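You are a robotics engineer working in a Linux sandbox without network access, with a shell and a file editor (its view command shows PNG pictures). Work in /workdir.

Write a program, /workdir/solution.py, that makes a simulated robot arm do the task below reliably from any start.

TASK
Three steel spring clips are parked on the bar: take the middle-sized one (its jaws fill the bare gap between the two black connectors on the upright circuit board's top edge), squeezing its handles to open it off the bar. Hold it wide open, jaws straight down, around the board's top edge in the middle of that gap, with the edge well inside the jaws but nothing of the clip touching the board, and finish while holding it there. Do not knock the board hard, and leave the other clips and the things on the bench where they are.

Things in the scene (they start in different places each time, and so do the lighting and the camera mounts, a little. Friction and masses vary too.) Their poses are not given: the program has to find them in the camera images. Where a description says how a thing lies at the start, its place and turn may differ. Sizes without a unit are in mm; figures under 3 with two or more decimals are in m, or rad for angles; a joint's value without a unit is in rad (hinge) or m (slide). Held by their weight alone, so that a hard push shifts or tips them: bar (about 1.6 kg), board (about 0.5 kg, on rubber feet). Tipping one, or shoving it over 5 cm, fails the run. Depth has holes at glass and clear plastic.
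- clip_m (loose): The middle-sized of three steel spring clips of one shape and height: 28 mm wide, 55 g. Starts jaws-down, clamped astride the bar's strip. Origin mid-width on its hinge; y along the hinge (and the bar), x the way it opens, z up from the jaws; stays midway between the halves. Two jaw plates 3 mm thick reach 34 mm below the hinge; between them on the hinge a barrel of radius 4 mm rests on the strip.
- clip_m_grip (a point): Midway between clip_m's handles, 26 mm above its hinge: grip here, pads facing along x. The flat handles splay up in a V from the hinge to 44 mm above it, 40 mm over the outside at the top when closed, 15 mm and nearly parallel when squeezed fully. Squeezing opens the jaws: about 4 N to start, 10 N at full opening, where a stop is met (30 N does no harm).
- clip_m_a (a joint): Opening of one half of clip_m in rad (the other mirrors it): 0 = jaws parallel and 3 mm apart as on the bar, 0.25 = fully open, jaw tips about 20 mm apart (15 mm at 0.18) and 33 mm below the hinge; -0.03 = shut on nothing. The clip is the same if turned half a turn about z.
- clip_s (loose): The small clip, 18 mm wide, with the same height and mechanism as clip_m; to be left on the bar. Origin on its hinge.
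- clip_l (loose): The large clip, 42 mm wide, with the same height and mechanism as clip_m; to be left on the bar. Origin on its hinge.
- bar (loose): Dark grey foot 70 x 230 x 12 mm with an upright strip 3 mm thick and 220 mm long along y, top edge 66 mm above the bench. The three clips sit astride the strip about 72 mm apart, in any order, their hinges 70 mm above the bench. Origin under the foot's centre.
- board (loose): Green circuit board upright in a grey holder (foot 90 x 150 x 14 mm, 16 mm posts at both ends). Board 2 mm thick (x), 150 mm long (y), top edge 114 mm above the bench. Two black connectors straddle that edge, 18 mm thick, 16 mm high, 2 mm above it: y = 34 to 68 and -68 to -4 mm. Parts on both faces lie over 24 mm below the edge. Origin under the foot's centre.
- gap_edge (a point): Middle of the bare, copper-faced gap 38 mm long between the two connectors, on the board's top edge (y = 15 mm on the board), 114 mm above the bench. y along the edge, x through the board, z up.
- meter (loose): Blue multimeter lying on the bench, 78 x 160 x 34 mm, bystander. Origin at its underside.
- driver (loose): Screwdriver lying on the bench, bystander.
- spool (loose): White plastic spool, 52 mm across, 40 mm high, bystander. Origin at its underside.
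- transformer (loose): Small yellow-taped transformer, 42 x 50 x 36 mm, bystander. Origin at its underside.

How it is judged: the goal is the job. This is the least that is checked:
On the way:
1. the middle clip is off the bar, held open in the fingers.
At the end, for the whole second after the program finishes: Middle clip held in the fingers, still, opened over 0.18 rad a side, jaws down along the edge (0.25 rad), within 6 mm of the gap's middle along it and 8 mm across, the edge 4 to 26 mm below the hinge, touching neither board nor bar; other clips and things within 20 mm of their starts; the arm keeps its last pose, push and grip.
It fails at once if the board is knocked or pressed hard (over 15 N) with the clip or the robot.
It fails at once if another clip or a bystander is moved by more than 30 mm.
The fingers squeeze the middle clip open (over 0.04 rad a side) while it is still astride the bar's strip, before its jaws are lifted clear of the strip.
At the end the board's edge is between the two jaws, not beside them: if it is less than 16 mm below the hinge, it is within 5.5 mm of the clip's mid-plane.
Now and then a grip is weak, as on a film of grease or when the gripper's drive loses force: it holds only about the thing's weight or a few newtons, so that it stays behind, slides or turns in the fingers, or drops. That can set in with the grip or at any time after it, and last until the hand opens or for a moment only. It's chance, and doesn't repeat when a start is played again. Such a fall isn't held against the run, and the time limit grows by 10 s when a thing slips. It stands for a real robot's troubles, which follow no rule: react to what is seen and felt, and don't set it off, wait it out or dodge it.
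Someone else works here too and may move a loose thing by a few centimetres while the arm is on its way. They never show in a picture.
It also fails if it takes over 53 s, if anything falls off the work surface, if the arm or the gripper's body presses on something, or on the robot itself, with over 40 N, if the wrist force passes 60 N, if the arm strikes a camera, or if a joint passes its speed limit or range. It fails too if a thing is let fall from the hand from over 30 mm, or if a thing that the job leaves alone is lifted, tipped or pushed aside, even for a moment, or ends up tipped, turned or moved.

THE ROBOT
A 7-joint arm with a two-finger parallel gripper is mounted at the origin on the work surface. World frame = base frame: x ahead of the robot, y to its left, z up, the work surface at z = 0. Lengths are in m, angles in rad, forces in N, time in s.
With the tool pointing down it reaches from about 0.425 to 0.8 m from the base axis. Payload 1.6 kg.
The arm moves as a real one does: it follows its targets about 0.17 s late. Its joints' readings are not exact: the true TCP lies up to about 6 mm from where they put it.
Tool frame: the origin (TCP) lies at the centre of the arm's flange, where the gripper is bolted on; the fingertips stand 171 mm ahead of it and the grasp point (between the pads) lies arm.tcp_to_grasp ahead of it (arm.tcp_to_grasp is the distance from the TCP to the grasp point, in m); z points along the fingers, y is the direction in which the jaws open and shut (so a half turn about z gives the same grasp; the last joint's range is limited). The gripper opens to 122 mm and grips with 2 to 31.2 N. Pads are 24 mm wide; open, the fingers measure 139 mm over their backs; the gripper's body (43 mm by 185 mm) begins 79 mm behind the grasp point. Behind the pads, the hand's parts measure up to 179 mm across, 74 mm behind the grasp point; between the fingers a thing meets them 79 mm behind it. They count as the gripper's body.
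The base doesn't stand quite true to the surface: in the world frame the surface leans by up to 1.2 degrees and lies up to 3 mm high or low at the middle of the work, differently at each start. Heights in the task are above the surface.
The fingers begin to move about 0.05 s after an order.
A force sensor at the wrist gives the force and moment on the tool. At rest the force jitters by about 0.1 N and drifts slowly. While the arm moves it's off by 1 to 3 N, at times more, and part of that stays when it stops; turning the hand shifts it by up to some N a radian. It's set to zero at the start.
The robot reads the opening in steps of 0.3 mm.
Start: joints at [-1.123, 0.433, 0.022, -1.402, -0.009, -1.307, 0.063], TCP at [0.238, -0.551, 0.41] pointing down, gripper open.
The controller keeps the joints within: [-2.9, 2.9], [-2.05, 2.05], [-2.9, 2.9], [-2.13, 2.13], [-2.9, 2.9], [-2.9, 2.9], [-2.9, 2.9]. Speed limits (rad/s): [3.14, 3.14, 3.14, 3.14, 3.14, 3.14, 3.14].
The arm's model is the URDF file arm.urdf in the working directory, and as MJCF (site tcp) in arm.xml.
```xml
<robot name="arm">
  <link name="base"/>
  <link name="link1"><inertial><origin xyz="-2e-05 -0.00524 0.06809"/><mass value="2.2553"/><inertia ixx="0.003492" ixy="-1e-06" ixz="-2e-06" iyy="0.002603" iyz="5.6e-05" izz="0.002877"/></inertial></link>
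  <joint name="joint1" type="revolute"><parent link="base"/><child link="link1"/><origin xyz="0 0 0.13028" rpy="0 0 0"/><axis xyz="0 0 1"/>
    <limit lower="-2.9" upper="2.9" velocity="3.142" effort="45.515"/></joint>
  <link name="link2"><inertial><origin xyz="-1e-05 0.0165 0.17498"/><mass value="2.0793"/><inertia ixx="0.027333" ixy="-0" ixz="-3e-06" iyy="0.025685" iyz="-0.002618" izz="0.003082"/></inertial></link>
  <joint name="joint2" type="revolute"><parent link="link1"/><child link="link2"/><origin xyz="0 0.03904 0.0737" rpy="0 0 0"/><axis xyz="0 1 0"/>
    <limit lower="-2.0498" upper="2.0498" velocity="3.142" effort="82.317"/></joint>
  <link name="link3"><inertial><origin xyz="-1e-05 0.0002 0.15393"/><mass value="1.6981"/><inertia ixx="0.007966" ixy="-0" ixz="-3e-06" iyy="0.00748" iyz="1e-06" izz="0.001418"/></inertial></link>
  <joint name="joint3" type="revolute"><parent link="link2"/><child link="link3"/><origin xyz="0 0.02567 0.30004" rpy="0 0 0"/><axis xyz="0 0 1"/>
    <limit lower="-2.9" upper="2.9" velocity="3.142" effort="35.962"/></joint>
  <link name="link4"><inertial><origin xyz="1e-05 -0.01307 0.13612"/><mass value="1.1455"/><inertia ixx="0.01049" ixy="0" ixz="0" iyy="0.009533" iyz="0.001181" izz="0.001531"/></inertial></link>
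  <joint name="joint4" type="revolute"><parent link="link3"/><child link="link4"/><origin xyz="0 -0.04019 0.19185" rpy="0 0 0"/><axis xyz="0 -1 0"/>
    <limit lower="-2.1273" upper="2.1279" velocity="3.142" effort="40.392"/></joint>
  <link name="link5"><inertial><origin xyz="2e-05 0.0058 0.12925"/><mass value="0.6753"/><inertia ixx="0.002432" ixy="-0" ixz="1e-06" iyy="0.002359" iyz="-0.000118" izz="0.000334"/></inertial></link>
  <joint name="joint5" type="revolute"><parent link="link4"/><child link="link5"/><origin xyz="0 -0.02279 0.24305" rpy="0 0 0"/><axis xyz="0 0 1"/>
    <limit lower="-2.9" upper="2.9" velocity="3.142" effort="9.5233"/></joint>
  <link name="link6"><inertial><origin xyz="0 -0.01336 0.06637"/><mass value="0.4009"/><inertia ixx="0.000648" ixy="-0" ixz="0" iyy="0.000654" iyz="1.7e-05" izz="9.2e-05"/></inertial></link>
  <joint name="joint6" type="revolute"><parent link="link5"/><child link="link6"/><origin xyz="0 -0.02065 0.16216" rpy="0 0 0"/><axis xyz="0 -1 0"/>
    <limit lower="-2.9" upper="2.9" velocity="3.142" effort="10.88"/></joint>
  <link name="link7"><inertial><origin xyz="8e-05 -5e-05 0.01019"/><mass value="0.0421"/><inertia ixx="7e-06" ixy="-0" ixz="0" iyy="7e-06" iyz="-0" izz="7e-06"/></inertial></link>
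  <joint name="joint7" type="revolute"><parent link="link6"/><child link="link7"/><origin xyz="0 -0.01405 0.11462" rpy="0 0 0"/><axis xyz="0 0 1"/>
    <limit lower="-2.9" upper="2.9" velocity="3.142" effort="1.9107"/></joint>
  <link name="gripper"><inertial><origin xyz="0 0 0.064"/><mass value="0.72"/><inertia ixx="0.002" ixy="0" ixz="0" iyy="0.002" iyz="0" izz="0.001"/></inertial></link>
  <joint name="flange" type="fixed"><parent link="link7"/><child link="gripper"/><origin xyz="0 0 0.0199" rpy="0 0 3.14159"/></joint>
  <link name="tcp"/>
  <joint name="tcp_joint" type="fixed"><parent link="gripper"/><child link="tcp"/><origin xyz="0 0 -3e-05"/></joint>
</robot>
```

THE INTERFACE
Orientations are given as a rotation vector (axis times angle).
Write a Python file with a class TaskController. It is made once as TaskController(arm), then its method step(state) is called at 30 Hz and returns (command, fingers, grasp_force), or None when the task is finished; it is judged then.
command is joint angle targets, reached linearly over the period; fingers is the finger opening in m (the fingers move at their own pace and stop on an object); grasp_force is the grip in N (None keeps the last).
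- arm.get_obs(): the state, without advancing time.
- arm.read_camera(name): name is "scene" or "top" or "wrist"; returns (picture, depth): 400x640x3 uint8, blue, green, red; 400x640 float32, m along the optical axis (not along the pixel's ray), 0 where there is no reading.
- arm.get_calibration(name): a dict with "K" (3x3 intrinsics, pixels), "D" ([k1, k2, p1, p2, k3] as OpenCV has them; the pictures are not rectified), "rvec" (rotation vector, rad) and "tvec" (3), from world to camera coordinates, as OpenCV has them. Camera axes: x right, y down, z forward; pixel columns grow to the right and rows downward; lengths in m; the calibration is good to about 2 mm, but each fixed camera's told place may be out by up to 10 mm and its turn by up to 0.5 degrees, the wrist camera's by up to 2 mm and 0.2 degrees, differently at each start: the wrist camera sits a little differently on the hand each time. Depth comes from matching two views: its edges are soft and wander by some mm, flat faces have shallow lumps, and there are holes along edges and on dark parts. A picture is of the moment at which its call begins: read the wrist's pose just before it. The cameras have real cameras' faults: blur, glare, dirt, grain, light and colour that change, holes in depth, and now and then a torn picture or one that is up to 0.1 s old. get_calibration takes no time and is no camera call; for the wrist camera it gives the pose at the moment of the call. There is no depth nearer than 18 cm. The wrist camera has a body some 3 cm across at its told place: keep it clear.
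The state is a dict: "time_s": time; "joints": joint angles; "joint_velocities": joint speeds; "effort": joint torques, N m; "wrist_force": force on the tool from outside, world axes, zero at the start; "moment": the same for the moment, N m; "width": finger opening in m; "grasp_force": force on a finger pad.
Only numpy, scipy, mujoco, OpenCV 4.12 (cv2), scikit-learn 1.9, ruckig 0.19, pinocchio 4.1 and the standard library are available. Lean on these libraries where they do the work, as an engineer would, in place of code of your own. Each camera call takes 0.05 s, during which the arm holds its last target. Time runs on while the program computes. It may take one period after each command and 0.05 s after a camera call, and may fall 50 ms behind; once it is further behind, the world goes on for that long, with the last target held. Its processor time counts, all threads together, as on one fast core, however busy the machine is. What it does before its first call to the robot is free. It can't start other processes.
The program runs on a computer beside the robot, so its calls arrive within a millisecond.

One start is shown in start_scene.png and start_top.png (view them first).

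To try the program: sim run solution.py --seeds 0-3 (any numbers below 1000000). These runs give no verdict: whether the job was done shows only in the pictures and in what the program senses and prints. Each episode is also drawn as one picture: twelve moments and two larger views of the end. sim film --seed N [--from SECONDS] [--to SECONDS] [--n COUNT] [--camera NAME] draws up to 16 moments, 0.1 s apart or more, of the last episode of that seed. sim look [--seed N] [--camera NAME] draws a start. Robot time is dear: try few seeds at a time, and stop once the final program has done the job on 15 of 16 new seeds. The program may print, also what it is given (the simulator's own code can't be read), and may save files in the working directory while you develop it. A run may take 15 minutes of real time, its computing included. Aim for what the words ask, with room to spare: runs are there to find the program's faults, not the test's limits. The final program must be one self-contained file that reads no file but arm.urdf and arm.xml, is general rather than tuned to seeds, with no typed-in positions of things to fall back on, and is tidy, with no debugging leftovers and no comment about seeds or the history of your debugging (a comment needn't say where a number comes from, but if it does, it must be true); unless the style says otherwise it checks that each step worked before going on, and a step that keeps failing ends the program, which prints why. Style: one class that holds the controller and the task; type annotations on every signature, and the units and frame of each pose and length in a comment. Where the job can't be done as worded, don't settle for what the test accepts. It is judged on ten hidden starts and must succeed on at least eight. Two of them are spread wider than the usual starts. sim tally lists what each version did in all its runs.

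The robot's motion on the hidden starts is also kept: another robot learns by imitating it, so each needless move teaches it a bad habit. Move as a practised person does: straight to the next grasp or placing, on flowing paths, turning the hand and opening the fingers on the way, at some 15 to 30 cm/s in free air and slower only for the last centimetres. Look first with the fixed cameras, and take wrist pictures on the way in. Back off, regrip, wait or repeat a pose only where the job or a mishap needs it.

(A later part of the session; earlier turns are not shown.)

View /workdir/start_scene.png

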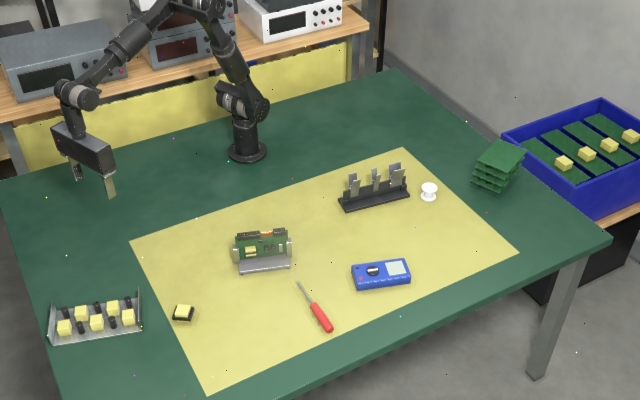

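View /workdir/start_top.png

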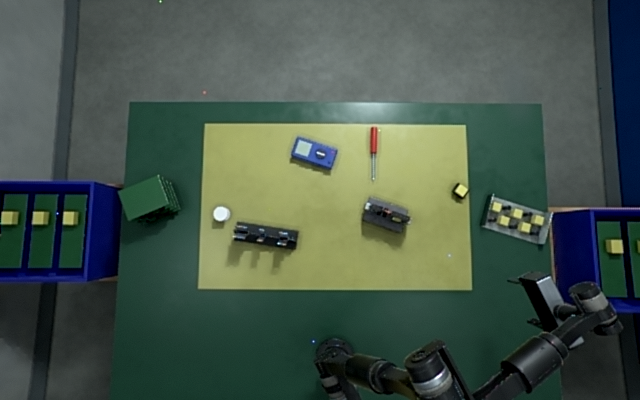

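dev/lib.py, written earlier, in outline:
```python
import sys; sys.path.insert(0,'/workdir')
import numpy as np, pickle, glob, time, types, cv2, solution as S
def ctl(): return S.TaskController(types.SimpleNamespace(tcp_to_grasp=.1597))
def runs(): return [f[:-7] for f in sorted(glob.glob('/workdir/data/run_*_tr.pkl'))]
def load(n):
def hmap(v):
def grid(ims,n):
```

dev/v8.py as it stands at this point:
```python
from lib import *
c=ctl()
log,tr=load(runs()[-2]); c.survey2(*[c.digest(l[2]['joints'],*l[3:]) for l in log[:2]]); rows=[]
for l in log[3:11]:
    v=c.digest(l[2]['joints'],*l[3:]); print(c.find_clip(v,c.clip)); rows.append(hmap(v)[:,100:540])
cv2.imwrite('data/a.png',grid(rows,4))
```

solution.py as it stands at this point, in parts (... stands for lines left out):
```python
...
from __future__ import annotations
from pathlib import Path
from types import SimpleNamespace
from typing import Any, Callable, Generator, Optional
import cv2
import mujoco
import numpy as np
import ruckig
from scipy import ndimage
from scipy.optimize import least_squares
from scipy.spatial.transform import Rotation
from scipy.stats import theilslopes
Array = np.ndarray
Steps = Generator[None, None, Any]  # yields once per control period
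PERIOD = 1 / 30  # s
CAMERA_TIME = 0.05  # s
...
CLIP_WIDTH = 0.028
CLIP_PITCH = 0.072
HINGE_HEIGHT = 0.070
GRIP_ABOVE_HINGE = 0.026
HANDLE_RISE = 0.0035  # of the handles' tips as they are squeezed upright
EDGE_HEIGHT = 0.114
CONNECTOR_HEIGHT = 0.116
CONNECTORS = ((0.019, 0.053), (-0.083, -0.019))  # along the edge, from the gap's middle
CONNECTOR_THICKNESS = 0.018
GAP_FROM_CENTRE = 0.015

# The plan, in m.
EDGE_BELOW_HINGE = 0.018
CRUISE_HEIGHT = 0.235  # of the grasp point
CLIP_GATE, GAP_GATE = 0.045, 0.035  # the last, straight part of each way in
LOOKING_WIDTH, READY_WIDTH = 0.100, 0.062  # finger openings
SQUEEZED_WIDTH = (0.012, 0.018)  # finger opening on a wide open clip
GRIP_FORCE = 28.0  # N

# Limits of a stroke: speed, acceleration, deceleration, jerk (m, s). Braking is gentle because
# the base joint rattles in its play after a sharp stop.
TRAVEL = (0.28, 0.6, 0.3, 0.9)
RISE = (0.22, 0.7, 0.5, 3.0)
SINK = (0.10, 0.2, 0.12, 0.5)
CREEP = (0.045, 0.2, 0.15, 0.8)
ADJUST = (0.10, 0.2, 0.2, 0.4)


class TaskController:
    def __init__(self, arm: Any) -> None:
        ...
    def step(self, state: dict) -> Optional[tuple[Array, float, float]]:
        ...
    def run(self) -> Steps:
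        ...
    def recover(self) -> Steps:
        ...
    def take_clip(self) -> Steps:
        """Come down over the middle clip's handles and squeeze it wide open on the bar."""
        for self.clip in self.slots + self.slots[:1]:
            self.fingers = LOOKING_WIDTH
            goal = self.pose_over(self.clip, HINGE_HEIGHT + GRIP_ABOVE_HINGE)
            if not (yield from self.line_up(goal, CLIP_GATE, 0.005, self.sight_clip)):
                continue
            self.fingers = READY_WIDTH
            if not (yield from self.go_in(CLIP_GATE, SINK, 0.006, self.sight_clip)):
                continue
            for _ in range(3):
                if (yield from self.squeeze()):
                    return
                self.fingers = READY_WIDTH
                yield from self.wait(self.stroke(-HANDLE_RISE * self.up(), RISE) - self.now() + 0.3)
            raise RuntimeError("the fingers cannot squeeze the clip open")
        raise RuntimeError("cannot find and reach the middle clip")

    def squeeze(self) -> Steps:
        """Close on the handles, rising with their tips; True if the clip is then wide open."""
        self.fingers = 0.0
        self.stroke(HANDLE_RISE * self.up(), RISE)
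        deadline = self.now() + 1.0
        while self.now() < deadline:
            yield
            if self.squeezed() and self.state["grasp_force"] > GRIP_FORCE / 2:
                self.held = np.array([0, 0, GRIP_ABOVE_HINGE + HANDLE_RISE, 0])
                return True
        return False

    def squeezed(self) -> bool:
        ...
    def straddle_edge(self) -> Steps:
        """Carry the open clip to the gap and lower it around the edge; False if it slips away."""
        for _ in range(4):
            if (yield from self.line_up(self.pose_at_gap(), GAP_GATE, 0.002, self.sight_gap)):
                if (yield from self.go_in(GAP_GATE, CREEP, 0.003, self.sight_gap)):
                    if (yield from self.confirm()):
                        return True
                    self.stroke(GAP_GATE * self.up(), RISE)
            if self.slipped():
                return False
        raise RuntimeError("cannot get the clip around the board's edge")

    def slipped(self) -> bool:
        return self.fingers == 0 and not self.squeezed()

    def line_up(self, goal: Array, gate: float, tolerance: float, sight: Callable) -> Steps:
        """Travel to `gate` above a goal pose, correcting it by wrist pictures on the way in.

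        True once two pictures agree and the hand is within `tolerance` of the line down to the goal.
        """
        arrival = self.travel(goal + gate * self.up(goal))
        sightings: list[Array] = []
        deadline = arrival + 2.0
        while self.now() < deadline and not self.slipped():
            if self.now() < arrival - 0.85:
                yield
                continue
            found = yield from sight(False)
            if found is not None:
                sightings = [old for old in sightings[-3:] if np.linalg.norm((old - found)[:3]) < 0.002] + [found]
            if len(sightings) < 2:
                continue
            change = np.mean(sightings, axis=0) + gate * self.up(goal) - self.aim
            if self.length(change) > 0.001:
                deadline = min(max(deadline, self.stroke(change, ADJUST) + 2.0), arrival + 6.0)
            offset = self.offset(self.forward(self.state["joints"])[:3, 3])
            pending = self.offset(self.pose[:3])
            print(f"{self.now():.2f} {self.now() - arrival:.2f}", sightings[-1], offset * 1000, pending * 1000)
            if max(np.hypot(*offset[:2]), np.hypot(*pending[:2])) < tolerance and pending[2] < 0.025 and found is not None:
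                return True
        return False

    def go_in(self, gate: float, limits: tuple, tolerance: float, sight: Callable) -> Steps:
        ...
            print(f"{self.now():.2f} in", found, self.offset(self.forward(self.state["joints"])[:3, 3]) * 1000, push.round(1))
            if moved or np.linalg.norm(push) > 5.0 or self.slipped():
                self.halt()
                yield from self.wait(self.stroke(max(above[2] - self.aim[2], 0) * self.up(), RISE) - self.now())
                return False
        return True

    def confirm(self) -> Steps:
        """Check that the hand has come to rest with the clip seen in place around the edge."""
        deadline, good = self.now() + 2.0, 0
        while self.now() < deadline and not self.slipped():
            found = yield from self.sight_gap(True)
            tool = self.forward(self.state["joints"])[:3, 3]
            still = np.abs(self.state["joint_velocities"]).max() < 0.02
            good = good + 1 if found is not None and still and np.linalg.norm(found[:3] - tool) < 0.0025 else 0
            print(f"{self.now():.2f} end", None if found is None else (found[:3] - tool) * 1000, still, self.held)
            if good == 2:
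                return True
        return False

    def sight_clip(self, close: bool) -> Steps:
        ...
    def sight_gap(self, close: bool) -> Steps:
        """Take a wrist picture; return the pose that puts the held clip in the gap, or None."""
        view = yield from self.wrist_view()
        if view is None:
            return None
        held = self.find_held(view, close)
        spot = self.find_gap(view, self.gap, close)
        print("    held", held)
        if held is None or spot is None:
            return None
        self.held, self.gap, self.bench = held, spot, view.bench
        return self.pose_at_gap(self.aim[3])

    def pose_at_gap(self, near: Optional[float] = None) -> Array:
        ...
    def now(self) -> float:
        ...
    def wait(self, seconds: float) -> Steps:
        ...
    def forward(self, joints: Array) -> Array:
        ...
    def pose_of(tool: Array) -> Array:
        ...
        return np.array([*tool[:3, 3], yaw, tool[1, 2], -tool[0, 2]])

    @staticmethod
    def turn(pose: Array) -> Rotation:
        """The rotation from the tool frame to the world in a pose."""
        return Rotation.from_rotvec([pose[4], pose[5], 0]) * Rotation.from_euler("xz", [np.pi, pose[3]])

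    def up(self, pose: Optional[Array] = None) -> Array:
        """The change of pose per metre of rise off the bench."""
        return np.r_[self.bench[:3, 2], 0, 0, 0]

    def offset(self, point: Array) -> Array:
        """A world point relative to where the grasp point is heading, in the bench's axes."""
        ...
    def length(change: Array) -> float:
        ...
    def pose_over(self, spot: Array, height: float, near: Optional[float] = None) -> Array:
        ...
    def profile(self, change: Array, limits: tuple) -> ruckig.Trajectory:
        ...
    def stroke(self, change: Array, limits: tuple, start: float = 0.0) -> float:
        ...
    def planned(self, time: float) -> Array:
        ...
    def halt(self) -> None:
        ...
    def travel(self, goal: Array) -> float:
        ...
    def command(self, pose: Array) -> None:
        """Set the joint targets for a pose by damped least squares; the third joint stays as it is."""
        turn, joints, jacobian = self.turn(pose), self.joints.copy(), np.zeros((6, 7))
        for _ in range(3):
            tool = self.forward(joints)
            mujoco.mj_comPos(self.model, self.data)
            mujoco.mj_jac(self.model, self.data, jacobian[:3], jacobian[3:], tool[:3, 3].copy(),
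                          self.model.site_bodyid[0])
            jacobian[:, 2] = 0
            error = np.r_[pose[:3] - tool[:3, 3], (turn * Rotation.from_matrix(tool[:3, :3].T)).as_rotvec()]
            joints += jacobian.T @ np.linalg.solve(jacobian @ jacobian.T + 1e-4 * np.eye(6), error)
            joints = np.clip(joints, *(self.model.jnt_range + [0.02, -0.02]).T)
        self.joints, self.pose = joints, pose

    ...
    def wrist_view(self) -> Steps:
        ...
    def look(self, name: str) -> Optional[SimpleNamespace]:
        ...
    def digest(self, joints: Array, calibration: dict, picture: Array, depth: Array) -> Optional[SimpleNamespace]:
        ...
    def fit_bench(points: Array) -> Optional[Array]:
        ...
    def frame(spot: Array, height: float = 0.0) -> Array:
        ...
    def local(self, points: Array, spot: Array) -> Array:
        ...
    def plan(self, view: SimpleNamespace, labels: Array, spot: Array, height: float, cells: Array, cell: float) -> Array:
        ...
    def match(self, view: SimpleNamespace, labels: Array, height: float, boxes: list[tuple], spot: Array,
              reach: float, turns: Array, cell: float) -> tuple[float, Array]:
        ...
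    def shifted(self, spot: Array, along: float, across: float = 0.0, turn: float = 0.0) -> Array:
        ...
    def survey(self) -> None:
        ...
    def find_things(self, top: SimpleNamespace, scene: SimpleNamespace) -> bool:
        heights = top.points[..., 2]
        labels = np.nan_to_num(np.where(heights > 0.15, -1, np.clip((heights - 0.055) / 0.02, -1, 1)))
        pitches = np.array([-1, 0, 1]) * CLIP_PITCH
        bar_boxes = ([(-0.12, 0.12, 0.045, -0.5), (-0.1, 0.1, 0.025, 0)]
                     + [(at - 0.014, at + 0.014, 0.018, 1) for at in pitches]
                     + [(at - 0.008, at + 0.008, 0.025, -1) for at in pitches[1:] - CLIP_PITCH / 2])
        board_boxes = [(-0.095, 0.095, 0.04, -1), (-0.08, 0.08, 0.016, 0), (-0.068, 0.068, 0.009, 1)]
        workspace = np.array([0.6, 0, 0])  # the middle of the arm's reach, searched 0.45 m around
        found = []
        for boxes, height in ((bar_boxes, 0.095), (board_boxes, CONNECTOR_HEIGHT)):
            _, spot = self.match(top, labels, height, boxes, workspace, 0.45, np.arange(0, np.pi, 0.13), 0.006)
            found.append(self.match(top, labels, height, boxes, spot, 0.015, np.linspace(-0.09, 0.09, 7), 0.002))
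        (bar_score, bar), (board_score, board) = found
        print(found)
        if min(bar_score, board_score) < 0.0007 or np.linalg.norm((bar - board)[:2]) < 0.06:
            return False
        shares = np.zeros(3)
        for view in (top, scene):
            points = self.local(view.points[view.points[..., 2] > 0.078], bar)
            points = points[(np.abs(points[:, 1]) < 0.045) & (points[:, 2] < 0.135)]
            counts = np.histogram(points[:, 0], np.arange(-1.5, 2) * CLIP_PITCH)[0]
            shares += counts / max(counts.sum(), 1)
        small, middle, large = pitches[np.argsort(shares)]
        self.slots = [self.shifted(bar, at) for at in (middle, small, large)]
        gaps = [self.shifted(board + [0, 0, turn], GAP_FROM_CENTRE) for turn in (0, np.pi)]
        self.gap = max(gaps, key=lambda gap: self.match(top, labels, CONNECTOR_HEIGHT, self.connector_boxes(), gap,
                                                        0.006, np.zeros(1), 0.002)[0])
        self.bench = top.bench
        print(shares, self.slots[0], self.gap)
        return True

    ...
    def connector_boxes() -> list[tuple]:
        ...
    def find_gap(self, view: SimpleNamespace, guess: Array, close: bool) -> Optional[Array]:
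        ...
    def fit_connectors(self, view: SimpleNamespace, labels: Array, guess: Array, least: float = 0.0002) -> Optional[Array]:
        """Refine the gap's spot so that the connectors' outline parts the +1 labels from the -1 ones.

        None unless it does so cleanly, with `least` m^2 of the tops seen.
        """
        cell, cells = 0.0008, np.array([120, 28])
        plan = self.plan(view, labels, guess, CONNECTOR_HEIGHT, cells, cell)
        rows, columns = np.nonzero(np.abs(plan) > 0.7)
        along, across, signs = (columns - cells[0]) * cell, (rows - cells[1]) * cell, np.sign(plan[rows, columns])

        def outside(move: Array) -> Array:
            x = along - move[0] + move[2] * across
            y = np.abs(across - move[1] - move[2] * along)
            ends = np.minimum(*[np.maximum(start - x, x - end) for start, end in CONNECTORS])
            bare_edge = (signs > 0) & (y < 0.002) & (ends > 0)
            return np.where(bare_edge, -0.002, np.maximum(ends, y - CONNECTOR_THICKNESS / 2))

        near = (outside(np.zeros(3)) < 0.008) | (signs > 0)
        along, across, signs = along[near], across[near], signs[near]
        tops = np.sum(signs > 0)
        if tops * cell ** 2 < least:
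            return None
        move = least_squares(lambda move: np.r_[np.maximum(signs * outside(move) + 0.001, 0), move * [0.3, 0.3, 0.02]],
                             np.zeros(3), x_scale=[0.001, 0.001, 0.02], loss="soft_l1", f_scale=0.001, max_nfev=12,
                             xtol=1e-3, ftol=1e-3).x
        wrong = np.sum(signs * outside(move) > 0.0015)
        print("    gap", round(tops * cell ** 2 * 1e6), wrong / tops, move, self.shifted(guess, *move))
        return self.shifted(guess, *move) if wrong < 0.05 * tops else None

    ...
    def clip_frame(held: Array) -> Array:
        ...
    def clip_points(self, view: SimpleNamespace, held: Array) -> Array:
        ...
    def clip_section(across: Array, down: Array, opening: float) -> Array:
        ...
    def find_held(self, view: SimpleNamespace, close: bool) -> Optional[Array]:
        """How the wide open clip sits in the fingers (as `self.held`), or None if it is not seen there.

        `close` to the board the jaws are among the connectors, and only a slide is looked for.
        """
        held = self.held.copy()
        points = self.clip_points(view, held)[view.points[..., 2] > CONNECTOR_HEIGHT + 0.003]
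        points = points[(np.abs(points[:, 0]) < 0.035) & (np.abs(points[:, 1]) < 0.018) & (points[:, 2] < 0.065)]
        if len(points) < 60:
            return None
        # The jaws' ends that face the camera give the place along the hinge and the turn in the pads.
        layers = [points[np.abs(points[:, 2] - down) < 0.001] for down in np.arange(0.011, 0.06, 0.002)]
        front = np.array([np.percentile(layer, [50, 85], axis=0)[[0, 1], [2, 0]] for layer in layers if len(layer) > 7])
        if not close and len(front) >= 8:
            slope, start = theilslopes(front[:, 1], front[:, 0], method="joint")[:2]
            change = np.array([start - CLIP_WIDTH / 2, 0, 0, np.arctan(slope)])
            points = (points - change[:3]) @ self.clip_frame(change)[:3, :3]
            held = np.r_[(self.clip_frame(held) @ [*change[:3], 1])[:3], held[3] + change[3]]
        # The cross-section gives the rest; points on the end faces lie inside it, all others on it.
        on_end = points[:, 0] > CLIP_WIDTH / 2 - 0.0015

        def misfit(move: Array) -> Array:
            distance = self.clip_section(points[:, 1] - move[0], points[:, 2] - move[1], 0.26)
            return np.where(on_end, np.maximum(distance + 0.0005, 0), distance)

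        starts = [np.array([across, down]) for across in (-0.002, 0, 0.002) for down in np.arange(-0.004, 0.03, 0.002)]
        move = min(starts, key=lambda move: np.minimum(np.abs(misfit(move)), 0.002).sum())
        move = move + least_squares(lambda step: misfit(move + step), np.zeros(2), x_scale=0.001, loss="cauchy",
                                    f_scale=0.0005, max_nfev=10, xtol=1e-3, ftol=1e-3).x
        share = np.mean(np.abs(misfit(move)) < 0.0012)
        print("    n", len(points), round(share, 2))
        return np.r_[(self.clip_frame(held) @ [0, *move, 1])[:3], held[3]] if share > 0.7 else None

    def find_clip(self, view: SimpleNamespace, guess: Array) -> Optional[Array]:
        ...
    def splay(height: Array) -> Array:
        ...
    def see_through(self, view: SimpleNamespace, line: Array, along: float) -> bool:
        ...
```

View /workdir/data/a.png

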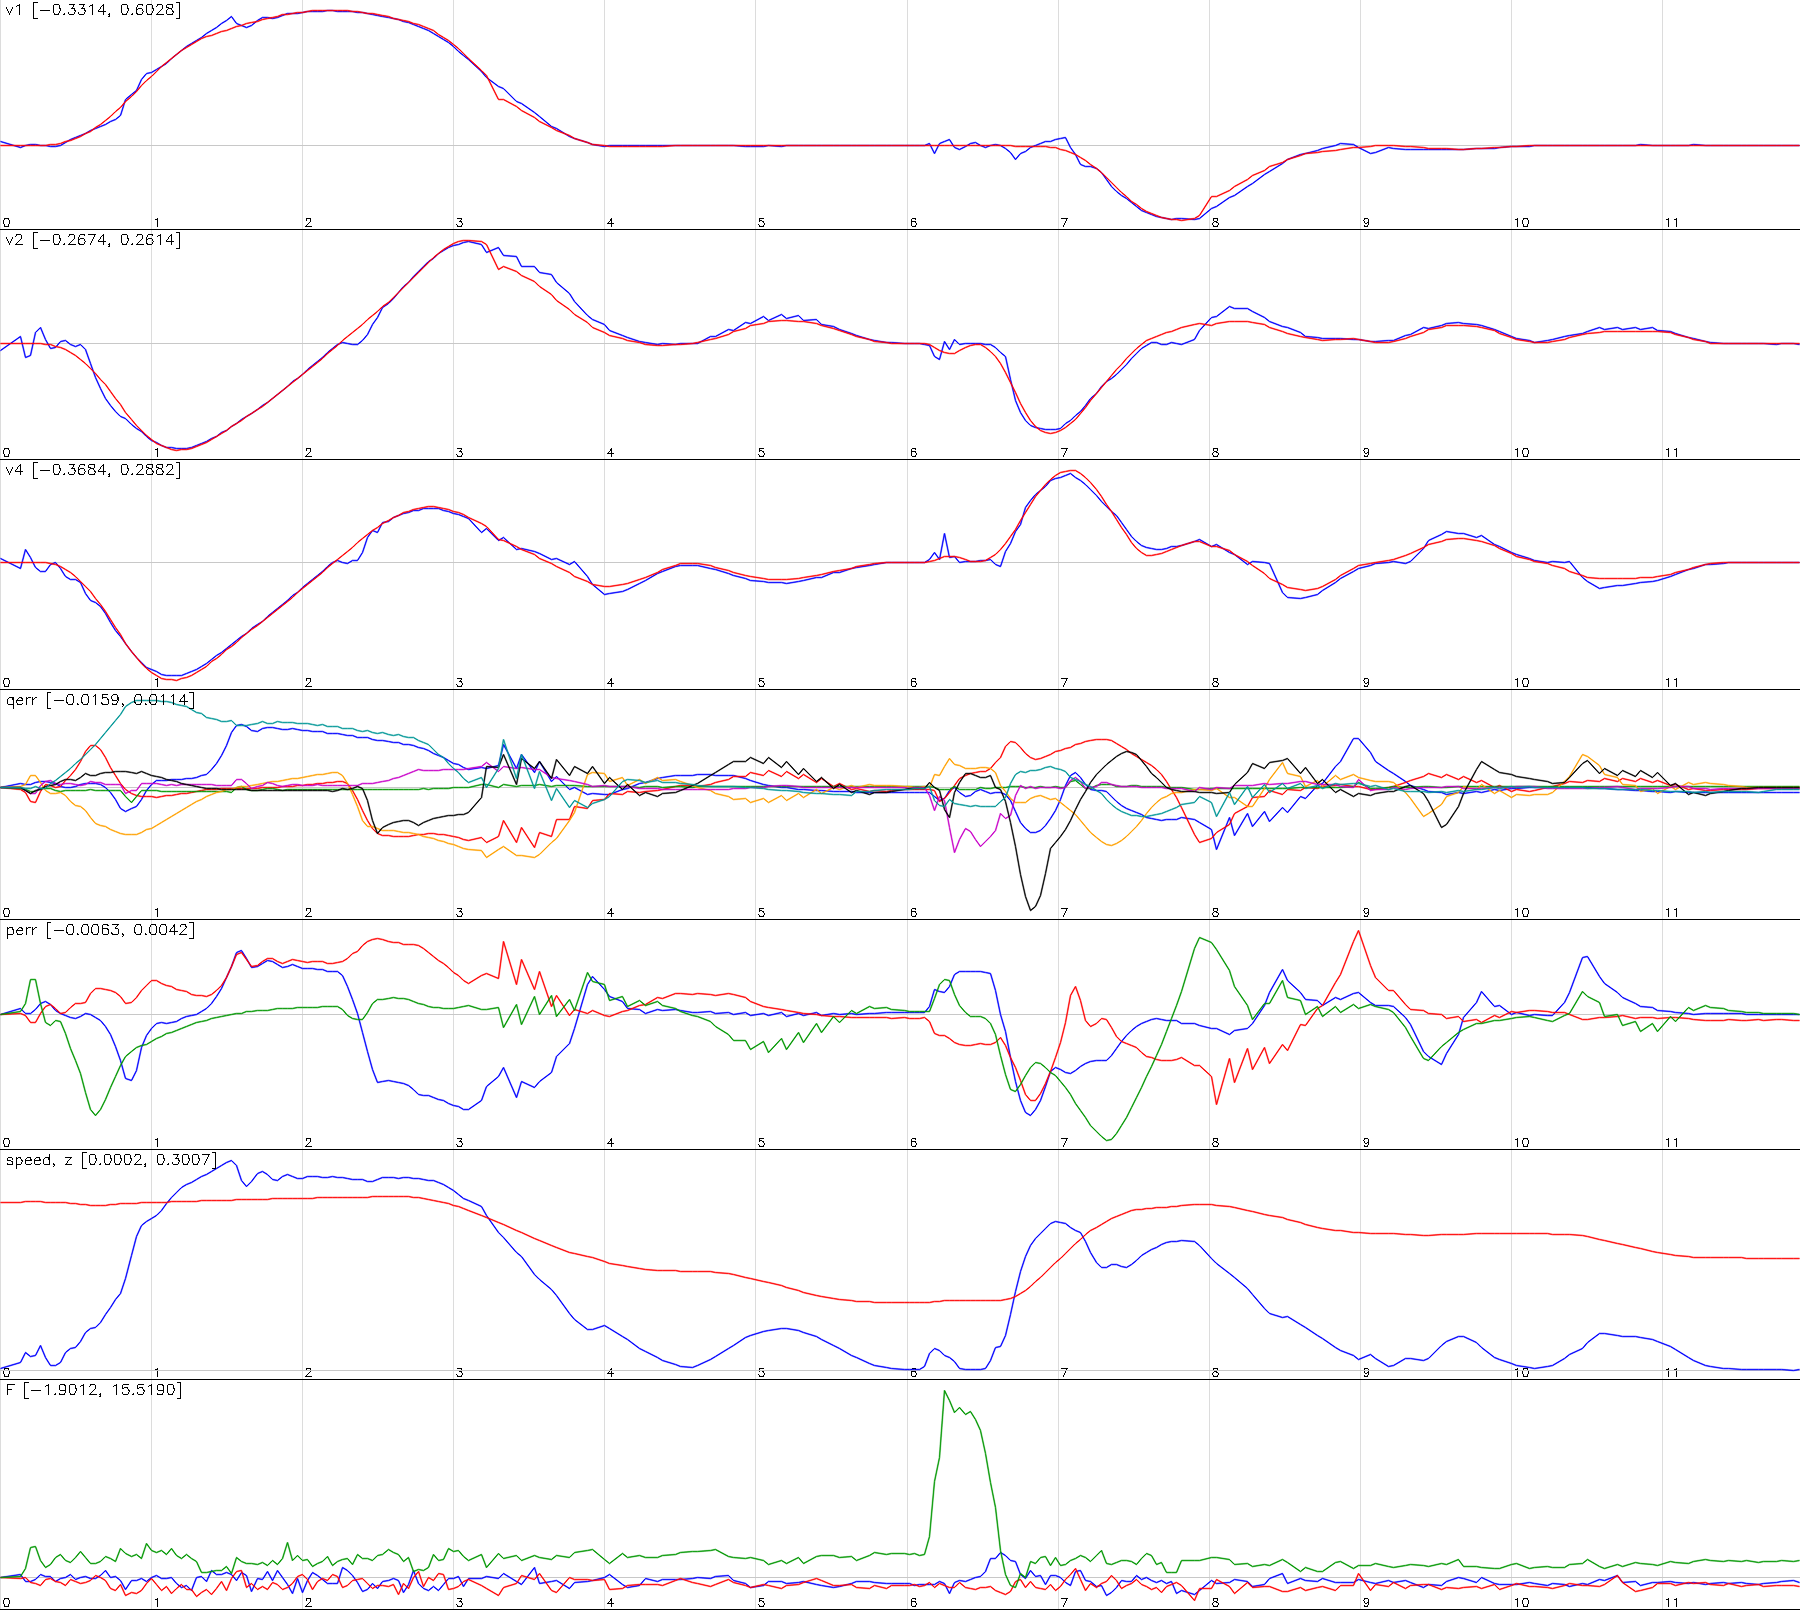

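```bash
cd /workdir; python3 - <<'E'
s=open('solution.py').read()
a=s.index('    def line_up('); b=s.index('    def confirm(')
s=s[:a]+'''    def line_up(self, goal: Array, gate: float, overlap: float, sight: Callable) -> Steps:
        """Head for `gate` above a goal pose, correcting it by wrist pictures on the way in.

        True once pictures agree on the goal and the sideways strokes end within `overlap` seconds.
        """
        arrival = level_end = self.travel(goal + gate * self.up())
        sightings: list[Array] = []
        while self.now() < min(level_end + 1.5, arrival + 6.0) and not self.slipped():
            if self.now() < arrival - 1.2:
                yield
                continue
            found = yield from sight(False)
            if found is None:
                continue
            sightings = [old for old in sightings[-3:] if np.linalg.norm((old - found)[:3]) < 0.002] + [found]
            if len(sightings) < 2:
                continue
            change = np.mean(sightings, axis=0) + gate * self.up() - self.aim
            if self.length(change) > 0.001:
                end = self.stroke(change, ADJUST)
                if self.length(change) > 0.003:
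                    level_end = max(level_end, end)
            #D print(f"{self.now():.2f} {self.now() - arrival:.2f}", found, change[:3] * 1000)
            if self.now() > level_end - overlap:
                return True
        return False

    def go_in(self, gate: float, limits: tuple, tolerance: float, sight: Callable) -> Steps:
        """Go straight down by `gate`; back out and return False on a touch or if off the goal by `tolerance`."""
        top, rest = self.aim[2], np.array(self.state["wrist_force"])
        end, doubts = self.stroke(-gate * self.up(), limits) + 0.1, 0
        while self.now() < end:
            found = yield from sight(True)
            astray = self.offset(self.forward(self.state["joints"])[:3, 3])
            moved = 0.0 if found is None else np.hypot(*self.offset(found[:3])[:2])
            doubts = doubts + 1 if moved > tolerance else 0
            push = np.linalg.norm(self.state["wrist_force"] - rest)
            #D print(f"{self.now():.2f} in", None if found is None else self.offset(found[:3]) * 1000, astray * 1000, push.round(1))
            if (doubts > 1 or moved > 3 * tolerance or push > TOUCH_FORCE or self.slipped()
                    or np.hypot(*astray[:2]) > tolerance + max(astray[2] - 0.02, 0)):
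                print("back out", self.now(), doubts, moved, push, astray)
                self.halt()
                self.stroke(max(top - self.aim[2], 0) * self.up(), RISE)
                yield from self.wait(0.3)
                return False
        return True

'''+s[b:]
s=s.replace('''            print(f"{self.now():.2f} end"''','''            #E print(f"{self.now():.2f} end"''')
for k in ('print("    held"','print("    gap"','print("    n"','print(found)','print(shares'):
    s=s.replace(k,'#F '+k)
s=s.replace("GRIP_FORCE = 28.0  # N\n","GRIP_FORCE = 28.0  # N\nTOUCH_FORCE = 5.0  # N at the wrist\n")
s=s.replace("CLIP_GATE, 0.005, self.sight_clip","CLIP_GATE, 0.6, self.sight_clip").replace("GAP_GATE, 0.002, self.sight_gap","GAP_GATE, 0.25, self.sight_gap")
s=s.replace("CREEP, 0.003,","CREEP, 0.0035,").replace("SINK, 0.006,","SINK, 0.007,")
s=s.replace("SINK = (0.10, 0.2, 0.12, 0.5)","SINK = (0.12, 0.25, 0.15, 0.6)")
s=s.replace("signs * outside(move) + 0.001, 0)","signs * outside(move) + 0.0005, 0)")
s=s.replace("def up(self, pose: Optional[Array] = None)","def up(self)")
s=s.replace('''        self.fingers = 0.0
        self.stroke(HANDLE_RISE * self.up(), RISE)
        deadline = self.now() + 1.0
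        while self.now() < deadline:
            yield
            if self.squeezed() and self.state["grasp_force"] > GRIP_FORCE / 2:
''','''        self.stroke(HANDLE_RISE * self.up(), RISE)
        deadline = self.now() + 1.3
        while self.now() < deadline:
            self.fingers = max(self.fingers - 0.09 * PERIOD, 0.0)
            yield
            if self.squeezed() and self.state["grasp_force"] > GRIP_FORCE / 2:
                self.fingers = 0.0
''')
s=s.replace('''            self.fingers = READY_WIDTH
            if not (yield from self.go_in(CLIP''','''            self.fingers = READY_WIDTH
            seen_off = (self.clip - slot)[:2]  # mostly the top camera's error, which the board shares
            if not (yield from self.go_in(CLIP''').replace('''        for self.clip in self.slots + self.slots[:1]:
            self.fingers = LOOKING_WIDTH
''','''        for slot in self.slots + self.slots[:1]:
            self.clip, self.fingers = slot, LOOKING_WIDTH
''').replace('''            for _ in range(3):
                if (yield from self.squeeze()):''','''            if np.linalg.norm(seen_off) < 0.025:
                self.gap = self.gap + [*seen_off, 0]
            for _ in range(3):
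                if (yield from self.squeeze()):''')
open('solution.py','w').write(s)
E
cat > dev/go.sh <<'E'
cd /workdir; cat solution.py dev/rec_tail.py $3 | sed "s/#[E$2] //" > rec.py; sim run rec.py --seeds $1 | cut -c1-220
E
bash dev/go.sh 4-11
```

```text
seed 4: ran (12.67 s)
  peaks (forces smoothed over 0.04 s; joint_speed as a share of its limit): {'wrist_N': 10.36, 'joint_speed': 0.31}
  printed:
    11.25 end [ 0.5761  0.4911 -0.4328] True [-0.0014  0.0018  0.0294 -0.0324]
    11.37 end [ 0.257   0.9094 -0.1879] True [-0.0014  0.0014  0.0295 -0.0324]
    Holding the clip open around the edge at 11.4 s.
    /workdir/data/run_17335184
seed 5: ran (10.88 s)
  peaks (forces smoothed over 0.04 s; joint_speed as a share of its limit): {'wrist_N': 10.89, 'joint_speed': 0.34}
  printed:
    9.47 end [ 1.4236  0.0639 -0.153 ] True [-0.0023  0.0022  0.0308 -0.019 ]
    9.58 end [ 1.2534  0.628  -0.0997] True [-0.0023  0.0024  0.0307 -0.019 ]
    Holding the clip open around the edge at 9.6 s.
    /workdir/data/run_17335599
seed 6: ran (10.47 s)
  peaks (forces smoothed over 0.04 s; joint_speed as a share of its limit): {'wrist_N': 10.82, 'joint_speed': 0.3}
  printed:
    9.05 end [ 0.0621  1.0596 -0.1667] True [-0.0021  0.0018  0.0304  0.0102]
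    9.17 end [ 0.3965  0.4853 -0.0608] True [-0.0021  0.0021  0.0304  0.0102]
    Holding the clip open around the edge at 9.2 s.
    /workdir/data/run_17341133
seed 7: ran (11.13 s)
  peaks (forces smoothed over 0.04 s; joint_speed as a share of its limit): {'wrist_N': 10.96, 'joint_speed': 0.35}
  printed:
    9.72 end [ 1.228   0.4853 -0.5955] True [-0.0017  0.0011  0.0304 -0.0522]
    9.83 end [ 1.76    0.5824 -0.5175] True [-0.0017  0.0012  0.0305 -0.0522]
    Holding the clip open around the edge at 9.8 s.
    /workdir/data/run_17342721
seed 8: ran (14.18 s)
  peaks (forces smoothed over 0.04 s; joint_speed as a share of its limit): {'wrist_N': 11.07, 'joint_speed': 0.28}; upsets: ['board was moved 16 mm at 9.9 s']
  printed:
    back out 10.0167 1 0.01585998089996173 0.23282044277208586 [0.0003 0.0005 0.0366]
    12.77 end [0.5735 0.1523 0.1863] True [-0.0026  0.0009  0.0299 -0.0011]
    12.88 end [1.4447 0.2629 0.2002] True [-0.0026  0.0009  0.0299 -0.0011]
    Holding the clip open around the edge at 12.9 s.
    /workdir/data/run_17548006
seed 9: ran (12.21 s, 0.06 s of it while the program computed)
  peaks (forces smoothed over 0.04 s; joint_speed as a share of its limit): {'wrist_N': 10.71, 'joint_speed': 0.21}; upsets: ['board was moved 22 mm at 7.8 s']
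  printed:
    back out 7.8917 1 0.020468163780168698 0.9390449432382036 [ 0.002  -0.0001  0.0452]
    10.79 end [-0.7714  1.6752  0.0116] True [-0.0021  0.0021  0.0288  0.0008]
    10.91 end [0.1794 2.1203 0.0256] True [-0.0021  0.0023  0.0286  0.0008]
    Holding the clip open around the edge at 10.9 s.
    /workdir/data/run_17540254
seed 10: ran (12.37 s)
  peaks (forces smoothed over 0.04 s; joint_speed as a share of its limit): {'wrist_N': 9.25, 'joint_speed': 0.32}
  printed:
    10.95 end [-0.5715  0.0649 -0.7937] True [-0.0027  0.0003  0.0299 -0.0561]
    11.07 end [-0.772   0.1796 -0.7255] True [-0.0027  0.0003  0.0298 -0.0561]
    Holding the clip open around the edge at 11.1 s.
    /workdir/data/run_17511977
seed 11: ran (28.45 s, 0.08 s of it while the program computed)
  peaks (forces smoothed over 0.04 s; joint_speed as a share of its limit): {'wrist_N': 13.7, 'joint_speed': 0.23}
  printed:
    Giving up: cannot get the clip around the board's edge
    /workdir/data/run_17807085
seed 4 drawn, picture: /workdir/pics/film_22_4.png
seed 5 drawn, picture: /workdir/pics/film_22_5.png
seed 6 drawn, picture: /workdir/pics/film_22_6.png
seed 7 drawn, picture: /workdir/pics/film_22_7.png
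seed 8 drawn, picture: /workdir/pics/film_22_8.png
seed 9 drawn, picture: /workdir/pics/film_22_9.png
seed 10 drawn, picture: /workdir/pics/film_22_10.png
seed 11 drawn, picture: /workdir/pics/film_22_11.png
8 run
```

View /workdir/pics/film_22_11.png

```bash
cd /workdir; cat > dev/show.py <<'E'
from lib import *
c=ctl(); log,tr=load('/workdir/data/run_'+sys.argv[1]); t0,t1=map(float,sys.argv[2:4]); ims=[]
L=[l for l in log if t0<l[2]['time_s']<t1 and l[1]=='wrist']
for l in L[::max(1,len(L)//12)][:12]:
    v=c.digest(l[2]['joints'],*l[3:]); im=cv2.convertScaleAbs(l[4],alpha=110/l[4].mean()); cv2.putText(im,'%.2f w%.1f'%(l[2]['time_s'],l[2]['width']*1e3),(165,20),0,.6,(0,0,255),2)
    ims.append(np.vstack([im[:,160:480],hmap(v)[:,160:480]]))
cv2.imwrite('data/a.png',grid(ims,6))
E
python3 dev/show.py 17807085 5 12
```

View /workdir/data/a.png

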